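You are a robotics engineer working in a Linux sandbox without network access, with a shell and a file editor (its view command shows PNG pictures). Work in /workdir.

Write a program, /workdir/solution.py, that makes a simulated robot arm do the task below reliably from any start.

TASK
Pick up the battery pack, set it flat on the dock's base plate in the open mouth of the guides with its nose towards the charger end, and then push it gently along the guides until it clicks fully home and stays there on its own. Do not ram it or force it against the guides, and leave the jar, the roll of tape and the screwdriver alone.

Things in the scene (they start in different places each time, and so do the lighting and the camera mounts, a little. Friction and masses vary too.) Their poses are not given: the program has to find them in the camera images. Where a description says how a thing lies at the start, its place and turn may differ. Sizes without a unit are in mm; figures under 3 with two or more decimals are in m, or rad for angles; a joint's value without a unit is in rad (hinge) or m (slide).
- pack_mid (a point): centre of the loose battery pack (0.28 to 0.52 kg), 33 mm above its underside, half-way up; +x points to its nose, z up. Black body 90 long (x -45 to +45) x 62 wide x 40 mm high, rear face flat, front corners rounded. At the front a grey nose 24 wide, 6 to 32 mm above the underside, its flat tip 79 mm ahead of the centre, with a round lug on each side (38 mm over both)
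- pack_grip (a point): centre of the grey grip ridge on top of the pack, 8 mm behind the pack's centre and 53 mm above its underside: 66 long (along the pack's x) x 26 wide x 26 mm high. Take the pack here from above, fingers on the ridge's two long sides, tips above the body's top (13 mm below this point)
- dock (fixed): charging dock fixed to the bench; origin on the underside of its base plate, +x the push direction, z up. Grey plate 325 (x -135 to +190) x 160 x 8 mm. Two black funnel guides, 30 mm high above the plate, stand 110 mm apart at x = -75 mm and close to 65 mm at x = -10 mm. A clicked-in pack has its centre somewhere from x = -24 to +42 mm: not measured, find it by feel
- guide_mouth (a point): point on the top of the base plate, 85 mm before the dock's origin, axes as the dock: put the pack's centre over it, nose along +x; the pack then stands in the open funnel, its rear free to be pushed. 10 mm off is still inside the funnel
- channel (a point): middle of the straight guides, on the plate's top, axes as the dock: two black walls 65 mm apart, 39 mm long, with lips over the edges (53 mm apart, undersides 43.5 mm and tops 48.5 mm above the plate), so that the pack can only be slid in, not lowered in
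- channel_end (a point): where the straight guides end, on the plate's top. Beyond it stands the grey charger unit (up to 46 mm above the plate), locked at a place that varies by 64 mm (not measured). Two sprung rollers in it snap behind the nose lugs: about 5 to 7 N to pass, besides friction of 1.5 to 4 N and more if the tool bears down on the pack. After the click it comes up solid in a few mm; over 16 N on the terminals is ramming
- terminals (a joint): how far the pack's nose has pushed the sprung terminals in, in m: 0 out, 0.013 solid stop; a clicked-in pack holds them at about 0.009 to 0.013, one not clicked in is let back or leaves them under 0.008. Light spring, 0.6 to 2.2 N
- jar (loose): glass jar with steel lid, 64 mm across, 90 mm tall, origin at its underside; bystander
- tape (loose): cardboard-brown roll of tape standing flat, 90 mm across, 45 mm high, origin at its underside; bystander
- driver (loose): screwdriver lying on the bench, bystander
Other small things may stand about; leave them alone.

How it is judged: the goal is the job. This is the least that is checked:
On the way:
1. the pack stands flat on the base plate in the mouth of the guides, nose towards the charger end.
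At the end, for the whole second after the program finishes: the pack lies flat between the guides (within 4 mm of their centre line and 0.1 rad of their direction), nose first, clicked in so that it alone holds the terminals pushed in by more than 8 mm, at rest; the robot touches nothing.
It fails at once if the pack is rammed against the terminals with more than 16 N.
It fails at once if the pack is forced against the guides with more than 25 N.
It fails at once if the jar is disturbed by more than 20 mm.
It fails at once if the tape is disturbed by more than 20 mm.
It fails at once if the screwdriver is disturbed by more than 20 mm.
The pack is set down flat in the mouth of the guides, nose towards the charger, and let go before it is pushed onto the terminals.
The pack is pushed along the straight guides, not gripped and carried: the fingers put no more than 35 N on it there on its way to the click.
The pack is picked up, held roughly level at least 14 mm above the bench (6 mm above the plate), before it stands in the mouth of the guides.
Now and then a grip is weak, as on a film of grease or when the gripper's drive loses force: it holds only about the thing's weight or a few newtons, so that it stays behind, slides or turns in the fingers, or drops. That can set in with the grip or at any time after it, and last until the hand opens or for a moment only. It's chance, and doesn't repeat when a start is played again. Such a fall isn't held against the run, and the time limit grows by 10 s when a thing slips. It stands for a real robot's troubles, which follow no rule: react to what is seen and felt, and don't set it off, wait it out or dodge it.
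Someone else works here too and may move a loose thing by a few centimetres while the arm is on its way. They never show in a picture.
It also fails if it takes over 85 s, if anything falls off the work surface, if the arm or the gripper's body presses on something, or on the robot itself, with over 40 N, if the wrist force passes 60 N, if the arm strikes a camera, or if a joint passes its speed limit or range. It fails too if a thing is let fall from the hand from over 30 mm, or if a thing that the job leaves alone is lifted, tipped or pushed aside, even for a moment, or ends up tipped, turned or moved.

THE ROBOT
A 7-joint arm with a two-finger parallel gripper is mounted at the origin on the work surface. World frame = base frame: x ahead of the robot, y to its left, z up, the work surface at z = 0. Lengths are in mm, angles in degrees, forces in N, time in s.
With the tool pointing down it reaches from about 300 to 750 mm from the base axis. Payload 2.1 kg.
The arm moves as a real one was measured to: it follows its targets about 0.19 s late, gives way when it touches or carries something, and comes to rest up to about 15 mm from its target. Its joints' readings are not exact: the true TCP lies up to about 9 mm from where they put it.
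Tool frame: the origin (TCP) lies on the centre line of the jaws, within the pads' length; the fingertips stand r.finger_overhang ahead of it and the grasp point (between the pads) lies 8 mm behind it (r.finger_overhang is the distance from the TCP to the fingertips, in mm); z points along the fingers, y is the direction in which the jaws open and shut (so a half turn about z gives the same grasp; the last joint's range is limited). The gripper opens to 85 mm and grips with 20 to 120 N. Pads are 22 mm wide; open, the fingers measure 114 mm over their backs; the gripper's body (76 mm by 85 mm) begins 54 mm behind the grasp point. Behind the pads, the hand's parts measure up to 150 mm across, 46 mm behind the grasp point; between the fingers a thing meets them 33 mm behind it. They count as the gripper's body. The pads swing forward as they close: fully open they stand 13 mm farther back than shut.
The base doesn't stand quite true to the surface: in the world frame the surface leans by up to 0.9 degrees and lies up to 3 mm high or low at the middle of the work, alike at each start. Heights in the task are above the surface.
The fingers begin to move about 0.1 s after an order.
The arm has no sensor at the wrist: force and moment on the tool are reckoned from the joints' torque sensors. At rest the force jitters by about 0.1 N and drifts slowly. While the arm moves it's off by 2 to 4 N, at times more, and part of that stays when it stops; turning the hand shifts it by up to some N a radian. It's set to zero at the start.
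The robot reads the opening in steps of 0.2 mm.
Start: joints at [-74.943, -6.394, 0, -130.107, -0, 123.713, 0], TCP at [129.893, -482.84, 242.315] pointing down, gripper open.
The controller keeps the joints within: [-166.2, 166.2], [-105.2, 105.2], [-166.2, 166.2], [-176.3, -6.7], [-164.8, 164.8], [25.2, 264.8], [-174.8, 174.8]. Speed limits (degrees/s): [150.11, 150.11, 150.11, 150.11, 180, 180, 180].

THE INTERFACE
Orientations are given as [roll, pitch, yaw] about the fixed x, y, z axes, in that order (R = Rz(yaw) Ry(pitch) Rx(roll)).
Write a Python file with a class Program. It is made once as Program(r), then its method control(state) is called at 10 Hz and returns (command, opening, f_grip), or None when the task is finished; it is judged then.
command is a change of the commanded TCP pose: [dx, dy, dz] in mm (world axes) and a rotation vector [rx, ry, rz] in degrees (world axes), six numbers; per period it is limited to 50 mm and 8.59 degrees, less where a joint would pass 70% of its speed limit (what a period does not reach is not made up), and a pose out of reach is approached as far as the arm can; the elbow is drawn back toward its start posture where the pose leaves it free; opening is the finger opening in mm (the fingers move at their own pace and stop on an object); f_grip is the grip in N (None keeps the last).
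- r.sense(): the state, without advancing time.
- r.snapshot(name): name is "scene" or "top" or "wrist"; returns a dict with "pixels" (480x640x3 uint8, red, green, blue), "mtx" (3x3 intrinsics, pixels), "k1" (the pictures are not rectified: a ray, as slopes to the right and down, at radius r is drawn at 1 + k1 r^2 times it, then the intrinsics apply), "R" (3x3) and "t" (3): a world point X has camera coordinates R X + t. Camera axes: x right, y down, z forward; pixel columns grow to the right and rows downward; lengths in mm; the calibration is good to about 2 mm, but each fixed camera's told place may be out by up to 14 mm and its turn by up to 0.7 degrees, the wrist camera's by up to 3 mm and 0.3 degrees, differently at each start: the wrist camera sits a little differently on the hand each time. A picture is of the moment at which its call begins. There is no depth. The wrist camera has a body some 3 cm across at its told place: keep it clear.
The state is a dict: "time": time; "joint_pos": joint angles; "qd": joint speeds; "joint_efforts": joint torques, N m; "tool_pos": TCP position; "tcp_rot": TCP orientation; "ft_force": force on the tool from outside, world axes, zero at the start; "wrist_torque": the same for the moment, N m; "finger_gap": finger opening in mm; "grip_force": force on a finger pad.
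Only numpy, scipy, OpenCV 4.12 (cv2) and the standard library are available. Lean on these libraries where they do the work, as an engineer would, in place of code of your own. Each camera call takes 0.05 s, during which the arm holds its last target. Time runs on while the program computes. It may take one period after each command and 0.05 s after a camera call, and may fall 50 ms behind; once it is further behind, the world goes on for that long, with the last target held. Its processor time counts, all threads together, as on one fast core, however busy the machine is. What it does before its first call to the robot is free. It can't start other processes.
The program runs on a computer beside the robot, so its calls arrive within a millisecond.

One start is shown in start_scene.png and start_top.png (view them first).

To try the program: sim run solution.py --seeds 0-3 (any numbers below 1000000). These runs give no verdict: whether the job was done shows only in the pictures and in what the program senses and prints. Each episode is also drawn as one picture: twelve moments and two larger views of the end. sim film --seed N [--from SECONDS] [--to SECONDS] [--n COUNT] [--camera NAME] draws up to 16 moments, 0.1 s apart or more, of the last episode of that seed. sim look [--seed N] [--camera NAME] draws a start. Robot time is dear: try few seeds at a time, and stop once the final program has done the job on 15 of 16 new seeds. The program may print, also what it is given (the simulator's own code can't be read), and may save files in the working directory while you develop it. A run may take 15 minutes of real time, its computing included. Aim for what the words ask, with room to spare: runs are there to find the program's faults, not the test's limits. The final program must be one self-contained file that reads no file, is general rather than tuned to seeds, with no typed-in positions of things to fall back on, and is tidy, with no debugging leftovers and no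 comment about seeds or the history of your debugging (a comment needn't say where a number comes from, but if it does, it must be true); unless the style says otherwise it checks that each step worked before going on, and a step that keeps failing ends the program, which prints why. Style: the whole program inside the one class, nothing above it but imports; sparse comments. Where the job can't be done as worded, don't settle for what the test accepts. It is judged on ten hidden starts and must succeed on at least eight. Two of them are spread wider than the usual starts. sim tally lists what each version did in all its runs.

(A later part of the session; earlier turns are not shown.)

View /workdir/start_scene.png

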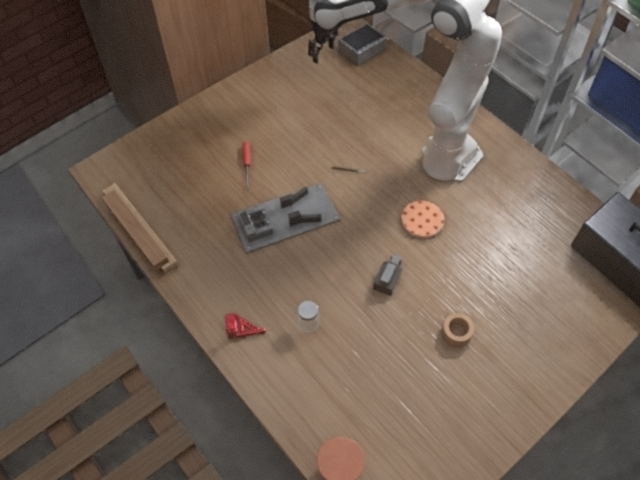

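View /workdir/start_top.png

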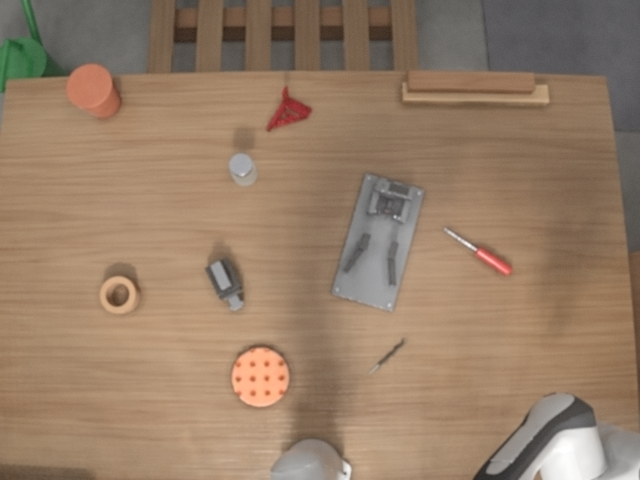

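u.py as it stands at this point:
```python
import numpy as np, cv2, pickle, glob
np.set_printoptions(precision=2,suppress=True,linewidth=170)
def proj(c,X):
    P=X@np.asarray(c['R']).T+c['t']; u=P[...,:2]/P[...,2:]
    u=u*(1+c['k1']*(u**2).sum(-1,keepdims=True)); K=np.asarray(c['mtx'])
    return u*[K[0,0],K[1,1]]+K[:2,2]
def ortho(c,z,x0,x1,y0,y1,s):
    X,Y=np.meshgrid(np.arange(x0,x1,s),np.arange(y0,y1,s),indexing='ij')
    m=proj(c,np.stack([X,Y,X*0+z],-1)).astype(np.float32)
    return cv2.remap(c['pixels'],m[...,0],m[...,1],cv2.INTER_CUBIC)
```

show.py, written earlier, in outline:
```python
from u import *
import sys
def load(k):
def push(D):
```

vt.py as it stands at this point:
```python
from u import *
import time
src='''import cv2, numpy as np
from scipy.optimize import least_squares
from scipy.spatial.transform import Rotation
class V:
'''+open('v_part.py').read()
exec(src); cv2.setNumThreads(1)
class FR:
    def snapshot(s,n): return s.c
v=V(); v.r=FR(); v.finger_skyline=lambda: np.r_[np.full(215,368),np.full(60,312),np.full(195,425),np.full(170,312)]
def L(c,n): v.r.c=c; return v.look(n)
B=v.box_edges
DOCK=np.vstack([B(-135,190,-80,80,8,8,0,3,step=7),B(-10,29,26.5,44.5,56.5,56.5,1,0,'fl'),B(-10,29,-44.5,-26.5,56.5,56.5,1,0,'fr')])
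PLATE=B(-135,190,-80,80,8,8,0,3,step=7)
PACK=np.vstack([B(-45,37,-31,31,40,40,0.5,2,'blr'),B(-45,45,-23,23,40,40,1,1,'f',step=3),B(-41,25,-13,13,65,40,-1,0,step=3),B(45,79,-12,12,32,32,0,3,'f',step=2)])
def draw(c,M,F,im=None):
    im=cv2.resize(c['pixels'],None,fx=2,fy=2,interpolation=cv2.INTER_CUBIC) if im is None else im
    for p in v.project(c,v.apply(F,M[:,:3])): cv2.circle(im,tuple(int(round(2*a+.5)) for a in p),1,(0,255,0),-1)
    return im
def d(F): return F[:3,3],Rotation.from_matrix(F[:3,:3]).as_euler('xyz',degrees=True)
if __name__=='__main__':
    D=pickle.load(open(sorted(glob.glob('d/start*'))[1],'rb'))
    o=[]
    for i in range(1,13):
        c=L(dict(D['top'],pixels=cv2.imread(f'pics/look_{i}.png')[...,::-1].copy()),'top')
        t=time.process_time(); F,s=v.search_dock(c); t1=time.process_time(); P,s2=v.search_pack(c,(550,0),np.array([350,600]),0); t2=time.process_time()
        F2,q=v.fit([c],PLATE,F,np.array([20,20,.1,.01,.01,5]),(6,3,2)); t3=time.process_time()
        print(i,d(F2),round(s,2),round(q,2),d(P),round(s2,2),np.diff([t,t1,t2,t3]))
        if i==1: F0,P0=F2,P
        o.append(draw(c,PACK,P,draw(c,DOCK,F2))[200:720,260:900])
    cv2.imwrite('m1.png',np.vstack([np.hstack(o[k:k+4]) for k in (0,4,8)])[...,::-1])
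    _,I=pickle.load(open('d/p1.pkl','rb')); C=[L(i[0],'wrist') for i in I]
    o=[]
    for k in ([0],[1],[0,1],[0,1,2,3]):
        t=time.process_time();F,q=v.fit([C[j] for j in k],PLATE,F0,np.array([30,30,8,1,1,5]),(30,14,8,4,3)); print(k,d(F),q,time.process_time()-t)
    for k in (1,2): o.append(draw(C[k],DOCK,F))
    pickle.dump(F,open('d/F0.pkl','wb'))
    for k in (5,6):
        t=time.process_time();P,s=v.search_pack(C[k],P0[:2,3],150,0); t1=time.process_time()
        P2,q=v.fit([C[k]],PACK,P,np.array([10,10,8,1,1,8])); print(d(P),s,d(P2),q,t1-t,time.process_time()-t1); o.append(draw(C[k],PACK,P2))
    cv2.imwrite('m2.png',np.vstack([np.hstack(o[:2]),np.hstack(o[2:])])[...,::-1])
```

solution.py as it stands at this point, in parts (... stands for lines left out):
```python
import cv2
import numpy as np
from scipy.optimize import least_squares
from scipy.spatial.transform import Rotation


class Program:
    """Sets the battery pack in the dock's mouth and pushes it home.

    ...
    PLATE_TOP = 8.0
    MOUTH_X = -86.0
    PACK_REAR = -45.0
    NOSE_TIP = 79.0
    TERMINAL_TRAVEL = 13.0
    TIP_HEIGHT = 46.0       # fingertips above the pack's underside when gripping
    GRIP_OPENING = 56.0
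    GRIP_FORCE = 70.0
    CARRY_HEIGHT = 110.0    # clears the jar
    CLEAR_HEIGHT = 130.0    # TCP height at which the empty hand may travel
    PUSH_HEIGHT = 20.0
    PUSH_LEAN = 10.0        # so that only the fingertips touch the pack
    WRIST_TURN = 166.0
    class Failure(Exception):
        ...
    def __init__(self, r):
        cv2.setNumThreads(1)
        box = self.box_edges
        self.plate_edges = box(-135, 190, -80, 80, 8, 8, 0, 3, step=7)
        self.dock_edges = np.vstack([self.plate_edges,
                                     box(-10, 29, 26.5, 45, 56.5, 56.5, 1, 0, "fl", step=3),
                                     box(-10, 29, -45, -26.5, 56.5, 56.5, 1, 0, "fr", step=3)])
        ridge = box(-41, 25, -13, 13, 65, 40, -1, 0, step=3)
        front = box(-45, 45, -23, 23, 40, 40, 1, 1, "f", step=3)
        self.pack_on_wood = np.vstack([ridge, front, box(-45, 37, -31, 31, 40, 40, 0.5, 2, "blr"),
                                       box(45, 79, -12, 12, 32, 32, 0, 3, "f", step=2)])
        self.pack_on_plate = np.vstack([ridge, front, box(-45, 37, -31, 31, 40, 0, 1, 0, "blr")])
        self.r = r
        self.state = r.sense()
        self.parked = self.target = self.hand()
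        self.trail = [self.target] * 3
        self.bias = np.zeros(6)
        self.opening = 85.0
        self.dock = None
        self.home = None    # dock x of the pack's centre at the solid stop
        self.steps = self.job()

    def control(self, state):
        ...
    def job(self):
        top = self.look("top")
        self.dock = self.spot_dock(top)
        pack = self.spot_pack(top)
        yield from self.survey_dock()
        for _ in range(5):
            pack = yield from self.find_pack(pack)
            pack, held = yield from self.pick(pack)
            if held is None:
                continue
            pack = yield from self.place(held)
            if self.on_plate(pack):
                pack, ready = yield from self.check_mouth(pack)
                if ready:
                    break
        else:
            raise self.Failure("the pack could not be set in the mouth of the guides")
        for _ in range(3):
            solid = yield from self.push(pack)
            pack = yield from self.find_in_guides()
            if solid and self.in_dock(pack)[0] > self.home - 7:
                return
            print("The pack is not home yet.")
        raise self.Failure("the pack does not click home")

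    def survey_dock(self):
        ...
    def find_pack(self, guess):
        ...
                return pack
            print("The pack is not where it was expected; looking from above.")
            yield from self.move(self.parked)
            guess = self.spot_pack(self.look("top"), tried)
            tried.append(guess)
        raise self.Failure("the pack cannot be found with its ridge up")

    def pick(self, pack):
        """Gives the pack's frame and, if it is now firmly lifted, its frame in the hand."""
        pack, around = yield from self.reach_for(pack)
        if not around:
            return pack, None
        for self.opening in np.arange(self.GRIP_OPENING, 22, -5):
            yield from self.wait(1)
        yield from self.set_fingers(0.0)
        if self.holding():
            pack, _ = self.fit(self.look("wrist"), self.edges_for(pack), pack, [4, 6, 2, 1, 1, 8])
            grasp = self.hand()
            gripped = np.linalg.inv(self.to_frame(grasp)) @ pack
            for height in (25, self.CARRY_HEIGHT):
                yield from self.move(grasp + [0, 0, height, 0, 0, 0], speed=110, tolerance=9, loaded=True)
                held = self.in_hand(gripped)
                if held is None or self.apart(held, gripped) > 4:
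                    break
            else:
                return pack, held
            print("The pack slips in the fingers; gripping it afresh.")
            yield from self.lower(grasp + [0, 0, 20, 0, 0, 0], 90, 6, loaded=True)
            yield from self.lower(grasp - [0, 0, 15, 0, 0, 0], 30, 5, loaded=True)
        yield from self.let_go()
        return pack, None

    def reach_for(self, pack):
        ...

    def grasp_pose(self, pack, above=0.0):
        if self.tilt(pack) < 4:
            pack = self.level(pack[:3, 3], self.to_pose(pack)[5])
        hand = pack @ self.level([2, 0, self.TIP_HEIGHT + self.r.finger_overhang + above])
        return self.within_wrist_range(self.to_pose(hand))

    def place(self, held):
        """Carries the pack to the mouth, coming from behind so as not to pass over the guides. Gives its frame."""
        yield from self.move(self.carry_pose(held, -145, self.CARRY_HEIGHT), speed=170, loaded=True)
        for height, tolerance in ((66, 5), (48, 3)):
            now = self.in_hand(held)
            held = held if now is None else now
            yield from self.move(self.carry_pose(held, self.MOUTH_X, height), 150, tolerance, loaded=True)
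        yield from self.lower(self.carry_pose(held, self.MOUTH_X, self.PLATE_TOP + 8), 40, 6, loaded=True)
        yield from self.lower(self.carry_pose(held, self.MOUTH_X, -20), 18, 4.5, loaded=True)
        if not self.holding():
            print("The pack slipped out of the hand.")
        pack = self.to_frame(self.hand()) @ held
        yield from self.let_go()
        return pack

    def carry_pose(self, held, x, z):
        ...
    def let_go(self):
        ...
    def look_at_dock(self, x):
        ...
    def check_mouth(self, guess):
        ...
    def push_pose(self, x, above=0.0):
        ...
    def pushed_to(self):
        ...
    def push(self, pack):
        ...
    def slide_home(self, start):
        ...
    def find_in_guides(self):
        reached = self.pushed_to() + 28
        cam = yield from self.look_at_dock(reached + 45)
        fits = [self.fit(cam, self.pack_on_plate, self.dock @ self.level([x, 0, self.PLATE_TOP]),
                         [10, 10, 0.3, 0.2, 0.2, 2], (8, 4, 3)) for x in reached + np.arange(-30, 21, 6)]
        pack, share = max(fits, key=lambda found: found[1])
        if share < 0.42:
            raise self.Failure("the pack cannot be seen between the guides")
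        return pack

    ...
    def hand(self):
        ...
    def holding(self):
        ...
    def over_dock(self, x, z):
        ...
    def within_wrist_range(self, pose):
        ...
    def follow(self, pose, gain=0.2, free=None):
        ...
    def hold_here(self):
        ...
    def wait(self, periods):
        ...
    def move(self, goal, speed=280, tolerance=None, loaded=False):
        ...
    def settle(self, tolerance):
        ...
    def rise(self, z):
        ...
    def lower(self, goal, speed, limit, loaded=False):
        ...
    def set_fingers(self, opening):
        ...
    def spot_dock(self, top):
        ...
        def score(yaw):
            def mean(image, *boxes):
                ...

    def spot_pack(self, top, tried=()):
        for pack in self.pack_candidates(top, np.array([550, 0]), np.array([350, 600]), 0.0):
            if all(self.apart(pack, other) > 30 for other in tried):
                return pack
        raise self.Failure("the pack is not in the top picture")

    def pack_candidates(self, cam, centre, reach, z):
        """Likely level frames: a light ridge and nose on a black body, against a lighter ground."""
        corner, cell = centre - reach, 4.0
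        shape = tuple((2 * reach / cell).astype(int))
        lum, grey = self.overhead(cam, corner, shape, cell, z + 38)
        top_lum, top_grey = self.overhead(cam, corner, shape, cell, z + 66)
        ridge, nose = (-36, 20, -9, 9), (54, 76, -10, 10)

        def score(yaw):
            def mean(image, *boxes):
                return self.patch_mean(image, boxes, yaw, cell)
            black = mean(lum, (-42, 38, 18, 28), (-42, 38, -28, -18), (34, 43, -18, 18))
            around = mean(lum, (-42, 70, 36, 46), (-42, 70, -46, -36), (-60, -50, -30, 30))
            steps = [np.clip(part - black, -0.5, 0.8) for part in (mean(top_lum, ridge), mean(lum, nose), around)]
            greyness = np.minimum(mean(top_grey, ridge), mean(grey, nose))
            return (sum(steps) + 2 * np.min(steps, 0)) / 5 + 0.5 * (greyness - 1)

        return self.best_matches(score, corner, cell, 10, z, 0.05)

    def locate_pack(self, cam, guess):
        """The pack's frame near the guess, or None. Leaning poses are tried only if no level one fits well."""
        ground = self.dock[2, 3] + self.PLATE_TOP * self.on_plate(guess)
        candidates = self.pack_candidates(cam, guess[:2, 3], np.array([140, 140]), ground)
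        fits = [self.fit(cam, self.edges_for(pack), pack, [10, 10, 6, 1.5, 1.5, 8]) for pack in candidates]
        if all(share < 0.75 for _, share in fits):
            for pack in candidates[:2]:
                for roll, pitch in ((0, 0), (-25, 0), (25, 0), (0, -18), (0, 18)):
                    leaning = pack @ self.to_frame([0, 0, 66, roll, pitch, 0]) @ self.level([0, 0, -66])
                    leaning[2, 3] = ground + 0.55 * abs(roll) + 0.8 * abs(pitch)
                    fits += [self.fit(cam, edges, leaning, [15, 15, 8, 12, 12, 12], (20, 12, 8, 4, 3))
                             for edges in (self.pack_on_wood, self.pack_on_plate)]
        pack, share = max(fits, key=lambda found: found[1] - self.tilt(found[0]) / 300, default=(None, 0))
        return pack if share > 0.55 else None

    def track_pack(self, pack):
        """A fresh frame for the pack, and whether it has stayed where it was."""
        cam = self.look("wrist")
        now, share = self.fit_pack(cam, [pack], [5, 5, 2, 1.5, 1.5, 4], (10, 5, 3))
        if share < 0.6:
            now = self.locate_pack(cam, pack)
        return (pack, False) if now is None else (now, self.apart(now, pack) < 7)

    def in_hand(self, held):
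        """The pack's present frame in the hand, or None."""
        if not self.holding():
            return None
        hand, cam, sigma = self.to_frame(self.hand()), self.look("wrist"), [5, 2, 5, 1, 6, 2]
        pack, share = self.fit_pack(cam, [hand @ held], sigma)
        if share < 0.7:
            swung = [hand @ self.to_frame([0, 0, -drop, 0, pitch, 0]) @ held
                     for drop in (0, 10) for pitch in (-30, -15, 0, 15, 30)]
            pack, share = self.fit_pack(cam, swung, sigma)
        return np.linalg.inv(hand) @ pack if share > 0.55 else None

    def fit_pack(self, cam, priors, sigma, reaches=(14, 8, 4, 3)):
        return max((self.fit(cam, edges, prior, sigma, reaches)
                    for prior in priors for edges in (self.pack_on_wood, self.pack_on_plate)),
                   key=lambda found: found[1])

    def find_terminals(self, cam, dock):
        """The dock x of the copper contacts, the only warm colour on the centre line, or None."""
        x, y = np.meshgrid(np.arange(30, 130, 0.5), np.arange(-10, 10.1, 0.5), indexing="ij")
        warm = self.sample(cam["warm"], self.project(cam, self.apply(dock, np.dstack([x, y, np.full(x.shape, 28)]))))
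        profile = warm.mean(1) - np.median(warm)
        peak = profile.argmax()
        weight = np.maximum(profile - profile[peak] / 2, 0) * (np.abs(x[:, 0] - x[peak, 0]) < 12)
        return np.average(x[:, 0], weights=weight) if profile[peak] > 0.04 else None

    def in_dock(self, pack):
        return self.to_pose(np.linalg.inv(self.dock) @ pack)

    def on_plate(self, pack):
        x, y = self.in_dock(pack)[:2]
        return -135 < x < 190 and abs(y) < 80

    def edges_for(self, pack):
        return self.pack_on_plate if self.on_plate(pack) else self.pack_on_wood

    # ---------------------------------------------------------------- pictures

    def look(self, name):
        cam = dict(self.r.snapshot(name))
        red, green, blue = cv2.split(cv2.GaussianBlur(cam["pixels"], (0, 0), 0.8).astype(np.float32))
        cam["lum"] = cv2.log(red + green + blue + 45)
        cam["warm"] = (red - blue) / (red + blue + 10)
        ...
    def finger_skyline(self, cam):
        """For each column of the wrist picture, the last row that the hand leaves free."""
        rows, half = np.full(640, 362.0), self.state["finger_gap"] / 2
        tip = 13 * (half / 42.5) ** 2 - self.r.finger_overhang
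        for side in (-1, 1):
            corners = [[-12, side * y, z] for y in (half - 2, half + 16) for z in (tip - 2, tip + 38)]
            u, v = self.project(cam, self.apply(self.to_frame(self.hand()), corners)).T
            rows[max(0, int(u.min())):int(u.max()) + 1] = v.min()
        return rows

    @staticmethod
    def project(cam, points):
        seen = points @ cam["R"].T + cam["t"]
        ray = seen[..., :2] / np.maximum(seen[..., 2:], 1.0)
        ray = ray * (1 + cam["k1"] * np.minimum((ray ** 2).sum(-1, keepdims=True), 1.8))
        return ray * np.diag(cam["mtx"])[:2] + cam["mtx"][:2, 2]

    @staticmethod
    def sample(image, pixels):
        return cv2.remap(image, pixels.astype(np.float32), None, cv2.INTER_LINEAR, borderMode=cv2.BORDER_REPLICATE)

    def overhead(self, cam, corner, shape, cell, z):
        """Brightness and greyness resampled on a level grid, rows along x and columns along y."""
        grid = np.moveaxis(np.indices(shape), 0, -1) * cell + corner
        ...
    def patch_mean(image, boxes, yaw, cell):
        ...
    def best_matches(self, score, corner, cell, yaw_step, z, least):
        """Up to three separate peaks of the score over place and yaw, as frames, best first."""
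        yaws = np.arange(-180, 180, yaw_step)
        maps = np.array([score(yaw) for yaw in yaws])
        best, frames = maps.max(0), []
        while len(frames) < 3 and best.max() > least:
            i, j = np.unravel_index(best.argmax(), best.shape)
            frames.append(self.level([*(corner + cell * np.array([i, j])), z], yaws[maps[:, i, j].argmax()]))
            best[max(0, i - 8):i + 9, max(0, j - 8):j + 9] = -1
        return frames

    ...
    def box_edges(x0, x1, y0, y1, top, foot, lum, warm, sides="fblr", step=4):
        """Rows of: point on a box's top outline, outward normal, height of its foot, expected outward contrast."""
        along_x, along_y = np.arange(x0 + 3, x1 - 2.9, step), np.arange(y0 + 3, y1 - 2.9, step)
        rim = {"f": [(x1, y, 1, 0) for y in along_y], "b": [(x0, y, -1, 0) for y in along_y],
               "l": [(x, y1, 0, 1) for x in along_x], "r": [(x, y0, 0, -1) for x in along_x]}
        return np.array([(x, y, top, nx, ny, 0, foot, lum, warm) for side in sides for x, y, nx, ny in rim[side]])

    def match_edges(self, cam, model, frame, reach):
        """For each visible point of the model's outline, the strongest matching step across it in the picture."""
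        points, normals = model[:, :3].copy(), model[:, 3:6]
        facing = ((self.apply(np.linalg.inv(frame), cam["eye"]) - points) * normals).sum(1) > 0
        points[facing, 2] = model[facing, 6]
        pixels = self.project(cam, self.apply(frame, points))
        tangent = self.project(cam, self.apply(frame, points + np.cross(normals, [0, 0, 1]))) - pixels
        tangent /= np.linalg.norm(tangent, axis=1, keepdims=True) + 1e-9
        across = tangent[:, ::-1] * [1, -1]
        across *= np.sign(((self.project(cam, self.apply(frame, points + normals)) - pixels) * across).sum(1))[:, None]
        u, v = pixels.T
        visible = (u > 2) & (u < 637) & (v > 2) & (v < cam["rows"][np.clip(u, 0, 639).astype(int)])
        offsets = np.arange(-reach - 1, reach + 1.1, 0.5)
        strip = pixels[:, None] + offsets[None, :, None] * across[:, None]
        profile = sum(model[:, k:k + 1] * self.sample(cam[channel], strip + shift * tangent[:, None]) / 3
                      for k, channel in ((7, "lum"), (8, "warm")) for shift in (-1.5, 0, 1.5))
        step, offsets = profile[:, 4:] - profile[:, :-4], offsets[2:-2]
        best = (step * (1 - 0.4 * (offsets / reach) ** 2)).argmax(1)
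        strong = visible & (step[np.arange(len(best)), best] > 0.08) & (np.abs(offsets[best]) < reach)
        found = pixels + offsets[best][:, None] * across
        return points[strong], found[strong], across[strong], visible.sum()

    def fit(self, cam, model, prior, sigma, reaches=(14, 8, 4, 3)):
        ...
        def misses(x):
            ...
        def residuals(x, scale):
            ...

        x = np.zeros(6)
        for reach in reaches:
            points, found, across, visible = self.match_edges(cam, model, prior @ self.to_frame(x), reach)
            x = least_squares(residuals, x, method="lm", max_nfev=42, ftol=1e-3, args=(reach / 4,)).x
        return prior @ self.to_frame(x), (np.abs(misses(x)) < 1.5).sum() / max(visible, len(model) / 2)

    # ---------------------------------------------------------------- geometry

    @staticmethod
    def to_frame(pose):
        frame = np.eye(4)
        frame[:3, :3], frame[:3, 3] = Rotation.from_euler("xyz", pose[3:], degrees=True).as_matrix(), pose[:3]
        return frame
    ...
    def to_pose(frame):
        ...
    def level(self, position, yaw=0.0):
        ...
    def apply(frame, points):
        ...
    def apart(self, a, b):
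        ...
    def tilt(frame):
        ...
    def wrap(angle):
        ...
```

```bash
cd /workdir; python3 - <<'E'
s=open('solution.py').read()
def rep(a,b,new):
    global s
    i=s.index(a); j=s.index(b,i); s=s[:i]+new+s[j:]
def sub(a,b):
    global s
    assert a in s,a
    s=s.replace(a,b)
rep('        ridge = box(-41','        self.r = r','''        self.pack_edges = np.vstack([box(-41, 25, -13, 13, 65, 40, -1, 0, "lr"),
                                     box(-41, 25, -13, 13, 65, 40, -1, 0, "fb", step=2),
                                     box(-45, 37, -31, 31, 40, 0, 0.8, 2, "blr"),
                                     box(-45, 45, -23, 23, 40, 40, 1, 1, "f", step=3),
                                     box(45, 79, -12, 12, 32, 32, 0, 0, "f")])
''')
rep('    def pack_candidates','    def find_terminals','''    def pack_candidates(self, cam, centre, reach, z):
        """Likely level frames: a light ridge and nose on a black body, against a lighter or warmer ground."""
        corner, cell = centre - reach, 4.0
        shape = tuple((2 * reach / cell).astype(int))
        lum, grey = self.overhead(cam, corner, shape, cell, z + 38)
        top_lum, top_grey = self.overhead(cam, corner, shape, cell, z + 66)
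        ground = lum - 0.4 * grey
        ridge, nose, front = (-36, 20, -9, 9), (52, 76, -10, 10), (33, 43, -20, 20)
        left, right = (-42, 36, 18, 28), (-42, 36, -28, -18)
        around = (-42, 36, 35, 43), (-42, 36, -43, -35), (-58, -49, -28, 28)

        def score(yaw):
            def mean(image, *boxes):
                return self.patch_mean(image, boxes, yaw, cell)
            top, ahead = mean(top_lum, ridge), mean(lum, front)
            steps = np.clip([top - mean(lum, left), top - mean(lum, right), top - ahead, mean(lum, nose) - ahead,
                             mean(ground, *around) - mean(ground, left, right)], -0.5, 0.6)
            greyness = np.minimum(mean(top_grey, ridge), mean(grey, nose))
            return 0.75 * steps.mean(0) + 0.25 * steps.min(0) + 0.5 * (greyness - 1)

        found = self.best_matches(score, corner, cell, 10, z, 0.05)
        return [pack for pack in found if not (self.on_plate(pack) and self.in_dock(pack)[0] > 30)]

    def locate_pack(self, cam, guess):
        """The pack's frame near the guess, or None. Leaning poses are tried only if no level one fits well."""
        def resting(pack):
            ground = self.dock[2, 3] + self.PLATE_TOP * self.on_plate(pack)
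            return self.level([*pack[:2, 3], ground], self.to_pose(pack)[5])

        found = self.pack_candidates(cam, guess[:2, 3], np.array([140, 140]), resting(guess)[2, 3])
        candidates = [resting(pack) for pack in found + [guess]]
        fits = [self.fit(cam, self.pack_edges, pack, [10, 10, 6, 1, 1, 8]) for pack in candidates]
        if all(share < 0.65 for _, share in fits):
            for pack in candidates[:2]:
                for roll, pitch in ((0, 0), (-25, 0), (25, 0), (0, -18), (0, 18)):
                    leaning = pack @ self.to_frame([0, 0, 66, roll, pitch, 0]) @ self.level([0, 0, -66])
                    leaning[2, 3] = pack[2, 3] + 0.55 * abs(roll) + 0.8 * abs(pitch)
                    fits.append(self.fit(cam, self.pack_edges, leaning, [15, 15, 8, 12, 12, 12], (20, 12, 8, 4, 3)))
        pack, share = max(fits, key=lambda fit: fit[1] - self.tilt(fit[0]) / 200)
        return pack if share > 0.5 else None

    def track_pack(self, pack):
        """A fresh frame for the pack, or None if it is no longer there."""
        now, share = self.fit(self.look("wrist"), self.pack_edges, pack, [4, 4, 1.5, 0.5, 0.5, 3], (8, 5, 3))
        return now if share > 0.4 else None

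    def in_hand(self, held):
        """The pack's present frame in the hand, or None."""
        if not self.holding():
            return None
        hand, cam, sigma = self.to_frame(self.hand()), self.look("wrist"), [3, 1, 3, 0.5, 3, 1]
        pack, share = self.fit(cam, self.pack_edges, hand @ held, sigma, (6, 4, 3))
        if share < 0.45:
            swung = [hand @ self.to_frame([0, 0, -drop, 0, pitch, 0]) @ held
                     for drop in (0, 6, 12) for pitch in range(-24, 25, 8)]
            pack, share = max((self.fit(cam, self.pack_edges, prior, sigma, (8, 4, 3)) for prior in swung),
                              key=lambda fit: fit[1])
        return np.linalg.inv(hand) @ pack if share > 0.45 else None

''')
rep('    def edges_for','    # ---------------------------------------------------------------- pictures','')
rep('    def match_edges','    # ---------------------------------------------------------------- geometry','''    def outline(self, cam, model, frame):
        """The model's points as seen: a side face in view gives two edges, top and foot, of unknown contrast."""
        feet = model.copy()
        feet[:, 2] = model[:, 6]
        facing = ((self.apply(np.linalg.inv(frame), cam["eye"]) - model[:, :3]) * model[:, 3:6]).sum(1) > 0
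        pixels, across = self.edge_pixels(cam, model, frame)
        depth = facing * ((self.project(cam, self.apply(frame, feet[:, :3])) - pixels) * across).sum(1)
        seen = np.vstack([model[depth > 4], feet[depth > 4]])
        seen[:, 7:] = 0
        return np.vstack([seen, np.where(facing[:, None], (model + feet) / 2, model)[depth <= 4]])

    def edge_pixels(self, cam, model, frame):
        """Where the edge points fall in the picture, and the outward unit vectors across the edges."""
        points, normals = model[:, :3], model[:, 3:6]
        pixels = self.project(cam, self.apply(frame, points))
        tangent = self.project(cam, self.apply(frame, points + np.cross(normals, [0, 0, 1]))) - pixels
        outward = self.project(cam, self.apply(frame, points + normals)) - pixels
        across = tangent[:, ::-1] * [1, -1] / (np.linalg.norm(tangent, axis=1, keepdims=True) + 1e-9)
        return pixels, across * np.sign((outward * across).sum(1, keepdims=True))

    def match_edges(self, cam, model, frame, reach):
        """The visible edge points, and for each the nearest clear step across it in the picture, if any."""
        model = self.outline(cam, model, frame)
        pixels, across = self.edge_pixels(cam, model, frame)
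        u, v = pixels.T
        visible = (u > 2) & (u < 637) & (v > 2) & (v < cam["rows"][np.clip(u, 0, 639).astype(int)])
        offsets = np.arange(-reach - 1, reach + 1.1, 0.5)
        strip = pixels[:, None] + offsets[None, :, None] * across[:, None]
        along = (across[:, ::-1] * [1, -1])[:, None]
        lum, warm = (np.mean([self.sample(cam[channel], strip + shift * along) for shift in (-1.5, 0, 1.5)], 0)
                     for channel in ("lum", "warm"))
        lum, warm, offsets = lum[:, 4:] - lum[:, :-4], warm[:, 4:] - warm[:, :-4], offsets[2:-2]
        step = np.where(model[:, 7:].any(1, keepdims=True), model[:, 7:8] * lum + model[:, 8:9] * warm,
                        np.abs(lum) + 2 * np.abs(warm))
        clear = (step == maximum_filter1d(step, 5)) & (step > 0.08) & (np.abs(offsets) < reach)
        best = (clear * np.minimum(step, 0.4) * (1 - 0.6 * (offsets / reach) ** 2)).argmax(1)
        found = pixels + offsets[best][:, None] * across
        return model[visible], found[visible], across[visible], clear.any(1)[visible]

    def fit(self, cam, model, prior, sigma, reaches=(12, 7, 4, 3)):
        """Refines a frame on the model's edges, tied to the prior by sigma (mm and degrees, in the prior's axes).

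        Also gives the share of the outline that was matched, of the lengthwise or crosswise edges, whichever is less.
        """
        def misses(x):
            return ((self.project(cam, self.apply(prior @ self.to_frame(x), edges[:, :3])) - found) * across).sum(1)

        def residuals(x, scale):
            miss = misses(x)[matched] / scale
            return np.r_[np.sign(miss) * np.sqrt(np.log1p(miss ** 2)) * scale / 2, x / sigma]

        x = np.zeros(6)
        for reach in reaches:
            edges, found, across, matched = self.match_edges(cam, model, prior @ self.to_frame(x), reach)
            x = least_squares(residuals, x, method="lm", max_nfev=42, ftol=1e-3, args=(reach / 4,)).x
        good, crosswise = matched & (np.abs(misses(x)) < 1.6), edges[:, 3] != 0
        return prior @ self.to_frame(x), min(good[kind].sum() / max(kind.sum(), 20) for kind in (crosswise, ~crosswise))

''')
sub("from scipy.optimize","from scipy.ndimage import maximum_filter1d\nfrom scipy.optimize")
sub("len(frames) < 3","len(frames) < 4"); sub("Up to three separate","Up to four separate")
rep("        rows, half = np.full","    @staticmethod\n    def project",'''        rows, half = np.full(640, 362.0), self.state["finger_gap"] / 2
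        tip = 13 * (half / 42.5) ** 2 - self.r.finger_overhang
        columns = []
        for side in (-1, 1):
            corners = [[-12, side * y, z] for y in (half - 1, half + 16) for z in (tip - 2, tip + 38)]
            u, v = self.project(cam, self.apply(self.to_frame(self.hand()), corners)).T
            columns += [int(u.min()), int(u.max())]
            rows[columns[-2]:columns[-1]] = v.min()
        _, left, right, _ = sorted(columns)
        rows[left:right] = 400
        return rows

''')
rep("    def pick(self","    def place(self",'''    def pick(self, pack, fussy):
        """Gives the pack's frame in the hand once it is lifted, or None. If fussy, any creep means a fresh grip."""
        pack = yield from self.reach_for(pack)
        if pack is None:
            return None
        for self.opening in np.arange(self.GRIP_OPENING, 22, -5):
            yield from self.wait(1)
        yield from self.set_fingers(0.0)
        if self.holding():
            pack, _ = self.fit(self.look("wrist"), self.pack_edges, pack, [3, 5, 1, 0.5, 0.5, 8])
            grasp = self.hand()
            gripped = np.linalg.inv(self.to_frame(grasp)) @ pack
            for height in (25, self.CARRY_HEIGHT):
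                yield from self.move(grasp + [0, 0, height, 0, 0, 0], speed=110, tolerance=9, loaded=True)
                held = self.in_hand(gripped)
                if not self.holding() or (fussy and (held is None or self.apart(held, gripped) > 4)):
                    break
            else:
                return gripped if held is None else held
            print("The pack slips in the fingers; gripping it afresh.")
            yield from self.lower(grasp + [0, 0, 20, 0, 0, 0], 90, 6, loaded=True)
            yield from self.lower(grasp - [0, 0, 15, 0, 0, 0], 30, 5, loaded=True)
        yield from self.let_go()
        return None

    def reach_for(self, pack):
        """Brings the open fingers round the ridge, looking again at each stage. None if the pack has been moved."""
        self.opening = self.GRIP_OPENING
        hover = self.grasp_pose(pack, 42)
        if np.abs(hover - self.hand())[[0, 1, 5]].max() > 55:
            yield from self.move(np.r_[hover[:2], max(hover[2], self.CLEAR_HEIGHT), hover[3:]])
        yield from self.move(hover, tolerance=4)
        pack = self.track_pack(pack)
        if pack is None:
            return None
        blocked = yield from self.lower(self.grasp_pose(pack, 10), 45, 7)
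        blocked = blocked or (yield from self.lower(self.grasp_pose(pack), 20, 7))
        if not blocked:
            yield from self.settle(2)
        pack = self.track_pack(pack)
        if pack is not None and np.abs(self.grasp_pose(pack) - self.hand())[:3].max() < 6:
            return pack
        self.hold_here()
        return None

    def grasp_pose(self, pack, above=0.0):
        hand = pack @ self.level([2, 0, self.TIP_HEIGHT + self.r.finger_overhang])
        if self.tilt(hand) < 6:
            hand = self.level(hand[:3, 3], self.to_pose(hand)[5])
        return self.within_wrist_range(self.to_pose(hand @ self.level([0, 0, above])))

''')
sub('''        for _ in range(5):
            pack = yield from self.find_pack(pack)
            pack, held = yield from self.pick(pack)
''','''        for attempt in range(6):
            pack = yield from self.find_pack(pack)
            held = yield from self.pick(pack, fussy=attempt < 2)
''')
sub("self.fit(cam, self.pack_on_plate, self.dock","self.fit(cam, self.pack_edges, self.dock")
open('solution.py','w').write(s)
E
for s in $(seq 100 139); do sim look --seed $s --camera top >/dev/null; done; ls pics | wc -l
cat > off.py <<'E'
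from u import *
import show,time,sys,importlib,solution
class FR:
    finger_overhang=11.
    def sense(s): return s.st
    def snapshot(s,n): return s.c
r=FR(); D0=pickle.load(open(sorted(glob.glob('d/start*'))[1],'rb')); r.st=D0['st']; P=solution.Program(r)
def L(c,n='wrist'):
    r.c=c
    if 'st' in c: P.state=c['st']
    return P.look(n)
def draw(c,M,F,im=None,col=(0,255,0)):
    im=c['pixels'].copy() if im is None else im
    for p in P.project(c,P.apply(F,P.outline(c,M,F)[:,:3])): cv2.circle(im,(int(p[0]+.5),int(p[1]+.5)),1,col,-1)
    return im
def mont(o,w,name='m1.png'):
    o=o+[o[0]*0]*(-len(o)%w); cv2.imwrite(name,np.vstack([np.hstack(o[k:k+w]) for k in range(0,len(o),w)])[...,::-1])
E
cat > t3.py <<'E'
from off import *
bm=P.best_matches
def spy(score,corner,cell,ys,z,least):
    fr=bm(score,corner,cell,ys,z,least); P.sc=[]
    for F in fr:
        i,j=((F[:2,3]-corner)/cell).round().astype(int); P.sc.append((round(float(score(P.to_pose(F)[5])[i,j]),2),F[:2,3].round().astype(int).tolist()))
    return fr
P.best_matches=spy; o=[]
for i in list(range(1,13))+list(range(14,54)):
    c=L(dict(D0['top'],pixels=cv2.imread(f'pics/look_{i}.png')[...,::-1].copy()),'top')
    P.dock=P.spot_dock(c); ds=P.sc[0][0]; cs=P.pack_candidates(c,np.array([550,0]),np.array([350,600]),0.); 
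    print(i,P.to_pose(P.dock)[[0,1,5]].round(),ds,len(P.sc),P.sc[:3])
    o.append(draw(c,P.pack_edges[::3],cs[0],draw(c,P.dock_edges[::3],P.dock))[100:350,90:490])
mont(o[12:],5)
E
OMP_NUM_THREADS=1 python3 t3.py
```

View /workdir/m1.png

```text
59
1 [ 640. -209.  -26.] 1.12 4 [(0.55, [528, 72]), (0.27, [756, -252]), (0.19, [648, -144])]
2 [688. -25.   7.] 1.11 4 [(0.55, [500, 192]), (0.24, [812, 0]), (0.2, [536, 208])]
3 [ 660. -212.  -23.] 1.08 4 [(0.36, [632, 268]), (0.28, [768, -240]), (0.25, [596, 288])]
4 [ 559. -134.   -6.] 1.09 4 [(0.56, [448, 300]), (0.31, [704, -132]), (0.31, [664, -184])]
5 [575. -14. -21.] 1.11 4 [(0.55, [512, 376]), (0.25, [716, -56]), (0.18, [704, -104])]
6 [ 635. -147.  -16.] 1.11 4 [(0.49, [560, 188]), (0.26, [724, -156]), (0.25, [688, -200])]
7 [ 600. -136.  -14.] 1.06 4 [(0.51, [428, 292]), (0.2, [740, -156]), (0.16, [392, 292])]
8 [555. -49. -19.] 1.1 4 [(0.53, [520, 148]), (0.33, [648, -120]), (0.31, [700, -84])]
9 [673.  47.   0.] 1.08 4 [(0.6, [464, 164]), (0.26, [764, 56]), (0.26, [728, 0])]
10 [545. -59.   0.] 1.1 4 [(0.44, [424, 296]), (0.29, [636, -44]), (0.24, [608, -96])]
11 [ 598. -281.  -19.] 1.09 4 [(0.4, [452, 320]), (0.2, [716, -296]), (0.17, [684, -344])]
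12 [ 672. -219.  -24.] 1.11 4 [(0.55, [560, 144]), (0.26, [812, -268]), (0.2, [796, -304])]
14 [542. -99. -25.] 1.09 4 [(0.49, [580, 180]), (0.18, [672, -140]), (0.13, [600, -128])]
15 [662. -42.  -6.] 1.06 4 [(0.56, [496, 204]), (0.27, [816, -48]), (0.23, [780, -20])]
16 [ 559. -210.  -16.] 1.04 4 [(0.54, [564, 392]), (0.3, [696, -212]), (0.25, [512, -256])]
17 [ 624. -137.    5.] 1.1 4 [(0.59, [556, 260]), (0.23, [756, -108]), (0.18, [516, 208])]
18 [659. -27. -23.] 1.09 4 [(0.6, [500, 328]), (0.25, [784, -68]), (0.23, [760, -28])]
19 [678. -32.  -7.] 1.11 4 [(0.36, [528, 220]), (0.33, [764, -80]), (0.3, [812, -32])]
20 [578. -89. -11.] 1.11 4 [(0.56, [680, 128]), (0.25, [660, -144]), (0.23, [692, -92])]
21 [ 558. -101.   -1.] 1.11 4 [(0.59, [600, 180]), (0.2, [560, -40]), (0.2, [620, -68])]
22 [ 581. -203.  -13.] 1.09 4 [(0.43, [600, 136]), (0.28, [704, -216]), (0.25, [652, -252])]
23 [556. -82. -13.] 1.08 4 [(0.59, [428, 204]), (0.23, [680, -100]), (0.19, [644, -64])]
24 [ 590. -150.   -9.] 1.11 4 [(0.6, [408, 132]), (0.29, [656, -144]), (0.27, [548, -204])]
25 [ 532. -267.   -3.] 1.1 4 [(0.55, [572, 148]), (0.3, [636, -264]), (0.25, [576, -304])]
26 [519. -28. -24.] 1.09 4 [(0.42, [608, 296]), (0.28, [632, -60]), (0.27, [580, -100])]
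27 [ 653. -227.   -4.] 1.11 4 [(0.52, [576, 80]), (0.2, [748, -228]), (0.17, [696, -276])]
28 [ 608. -262.   -2.] 1.09 4 [(0.55, [572, 184]), (0.31, [728, -304]), (0.28, [756, -248])]
29 [ 580. -136.    3.] 1.1 4 [(0.35, [460, 216]), (0.28, [648, -172]), (0.28, [684, -120])]
30 [641. -93.   8.] 1.05 4 [(0.46, [552, 236]), (0.18, [740, -116]), (0.16, [744, -64])]
31 [554. -77. -13.] 1.1 4 [(0.54, [344, 344]), (0.3, [620, -56]), (0.3, [660, -84])]
32 [579.   8. -19.] 1.11 4 [(0.47, [608, 200]), (0.27, [692, -16]), (0.22, [624, -16])]
33 [525.   7. -20.] 1.08 4 [(0.57, [400, 284]), (0.2, [648, -24]), (0.16, [480, -44])]
34 [ 616. -320.   -3.] 1.04 4 [(0.6, [424, 272]), (0.22, [772, -320]), (0.21, [580, -296])]
35 [ 591. -242.   -5.] 1.1 4 [(0.5, [540, 208]), (0.31, [664, -288]), (0.26, [704, -236])]
36 [ 635. -210.  -18.] 1.09 4 [(0.37, [552, 180]), (0.28, [744, -288]), (0.22, [788, -244])]
37 [ 558. -137.  -19.] 1.11 4 [(0.34, [628, 260]), (0.32, [656, -212]), (0.31, [700, -168])]
38 [673. -20.   1.] 1.12 4 [(0.6, [508, 216]), (0.25, [792, -8]), (0.22, [768, -64])]
39 [589. -18. -20.] 1.12 4 [(0.38, [556, 312]), (0.22, [696, -40]), (0.2, [672, -92])]
40 [662.  54.   8.] 1.09 4 [(0.53, [584, 208]), (0.31, [748, 108]), (0.3, [752, 52])]
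41 [585. -73.   7.] 1.05 4 [(0.5, [468, 208]), (0.25, [652, -20]), (0.24, [656, -108])]
42 [ 643. -197.  -11.] 1.1 4 [(0.51, [616, 140]), (0.22, [764, -212]), (0.17, [724, -256])]
43 [ 500. -192.    4.] 1.09 4 [(0.56, [448, 224]), (0.29, [648, -172]), (0.23, [648, -208])]
44 [ 594. -166.  -13.] 1.07 4 [(0.59, [640, 128]), (0.27, [736, -184]), (0.22, [624, 72])]
45 [559. -77. -19.] 1.11 4 [(0.6, [440, 208]), (0.24, [684, -108]), (0.22, [520, -128])]
46 [ 519. -123.    6.] 1.12 4 [(0.42, [464, 256]), (0.26, [648, -148]), (0.24, [668, -88])]
47 [ 626. -189.   -4.] 1.09 4 [(0.28, [368, 288]), (0.24, [756, -188]), (0.21, [728, -236])]
48 [616. -45.   2.] 1.09 4 [(0.56, [560, 124]), (0.18, [692, -4]), (0.16, [636, -44])]
49 [ 547. -151.    8.] 1.09 4 [(0.49, [492, 364]), (0.23, [692, -112]), (0.22, [496, 304])]
50 [ 593. -169.  -12.] 1.04 4 [(0.59, [496, 268]), (0.2, [696, -180]), (0.18, [672, -140])]
51 [507. -55.  -3.] 1.04 4 [(0.45, [432, 248]), (0.27, [608, -48]), (0.26, [552, -56])]
52 [613. -78.   6.] 1.05 4 [(0.45, [444, 148]), (0.25, [684, -108]), (0.21, [708, -52])]
53 [ 525. -175.  -23.] 1.08 4 [(0.52, [444, 344]), (0.3, [616, -256]), (0.3, [668, -220])]
```

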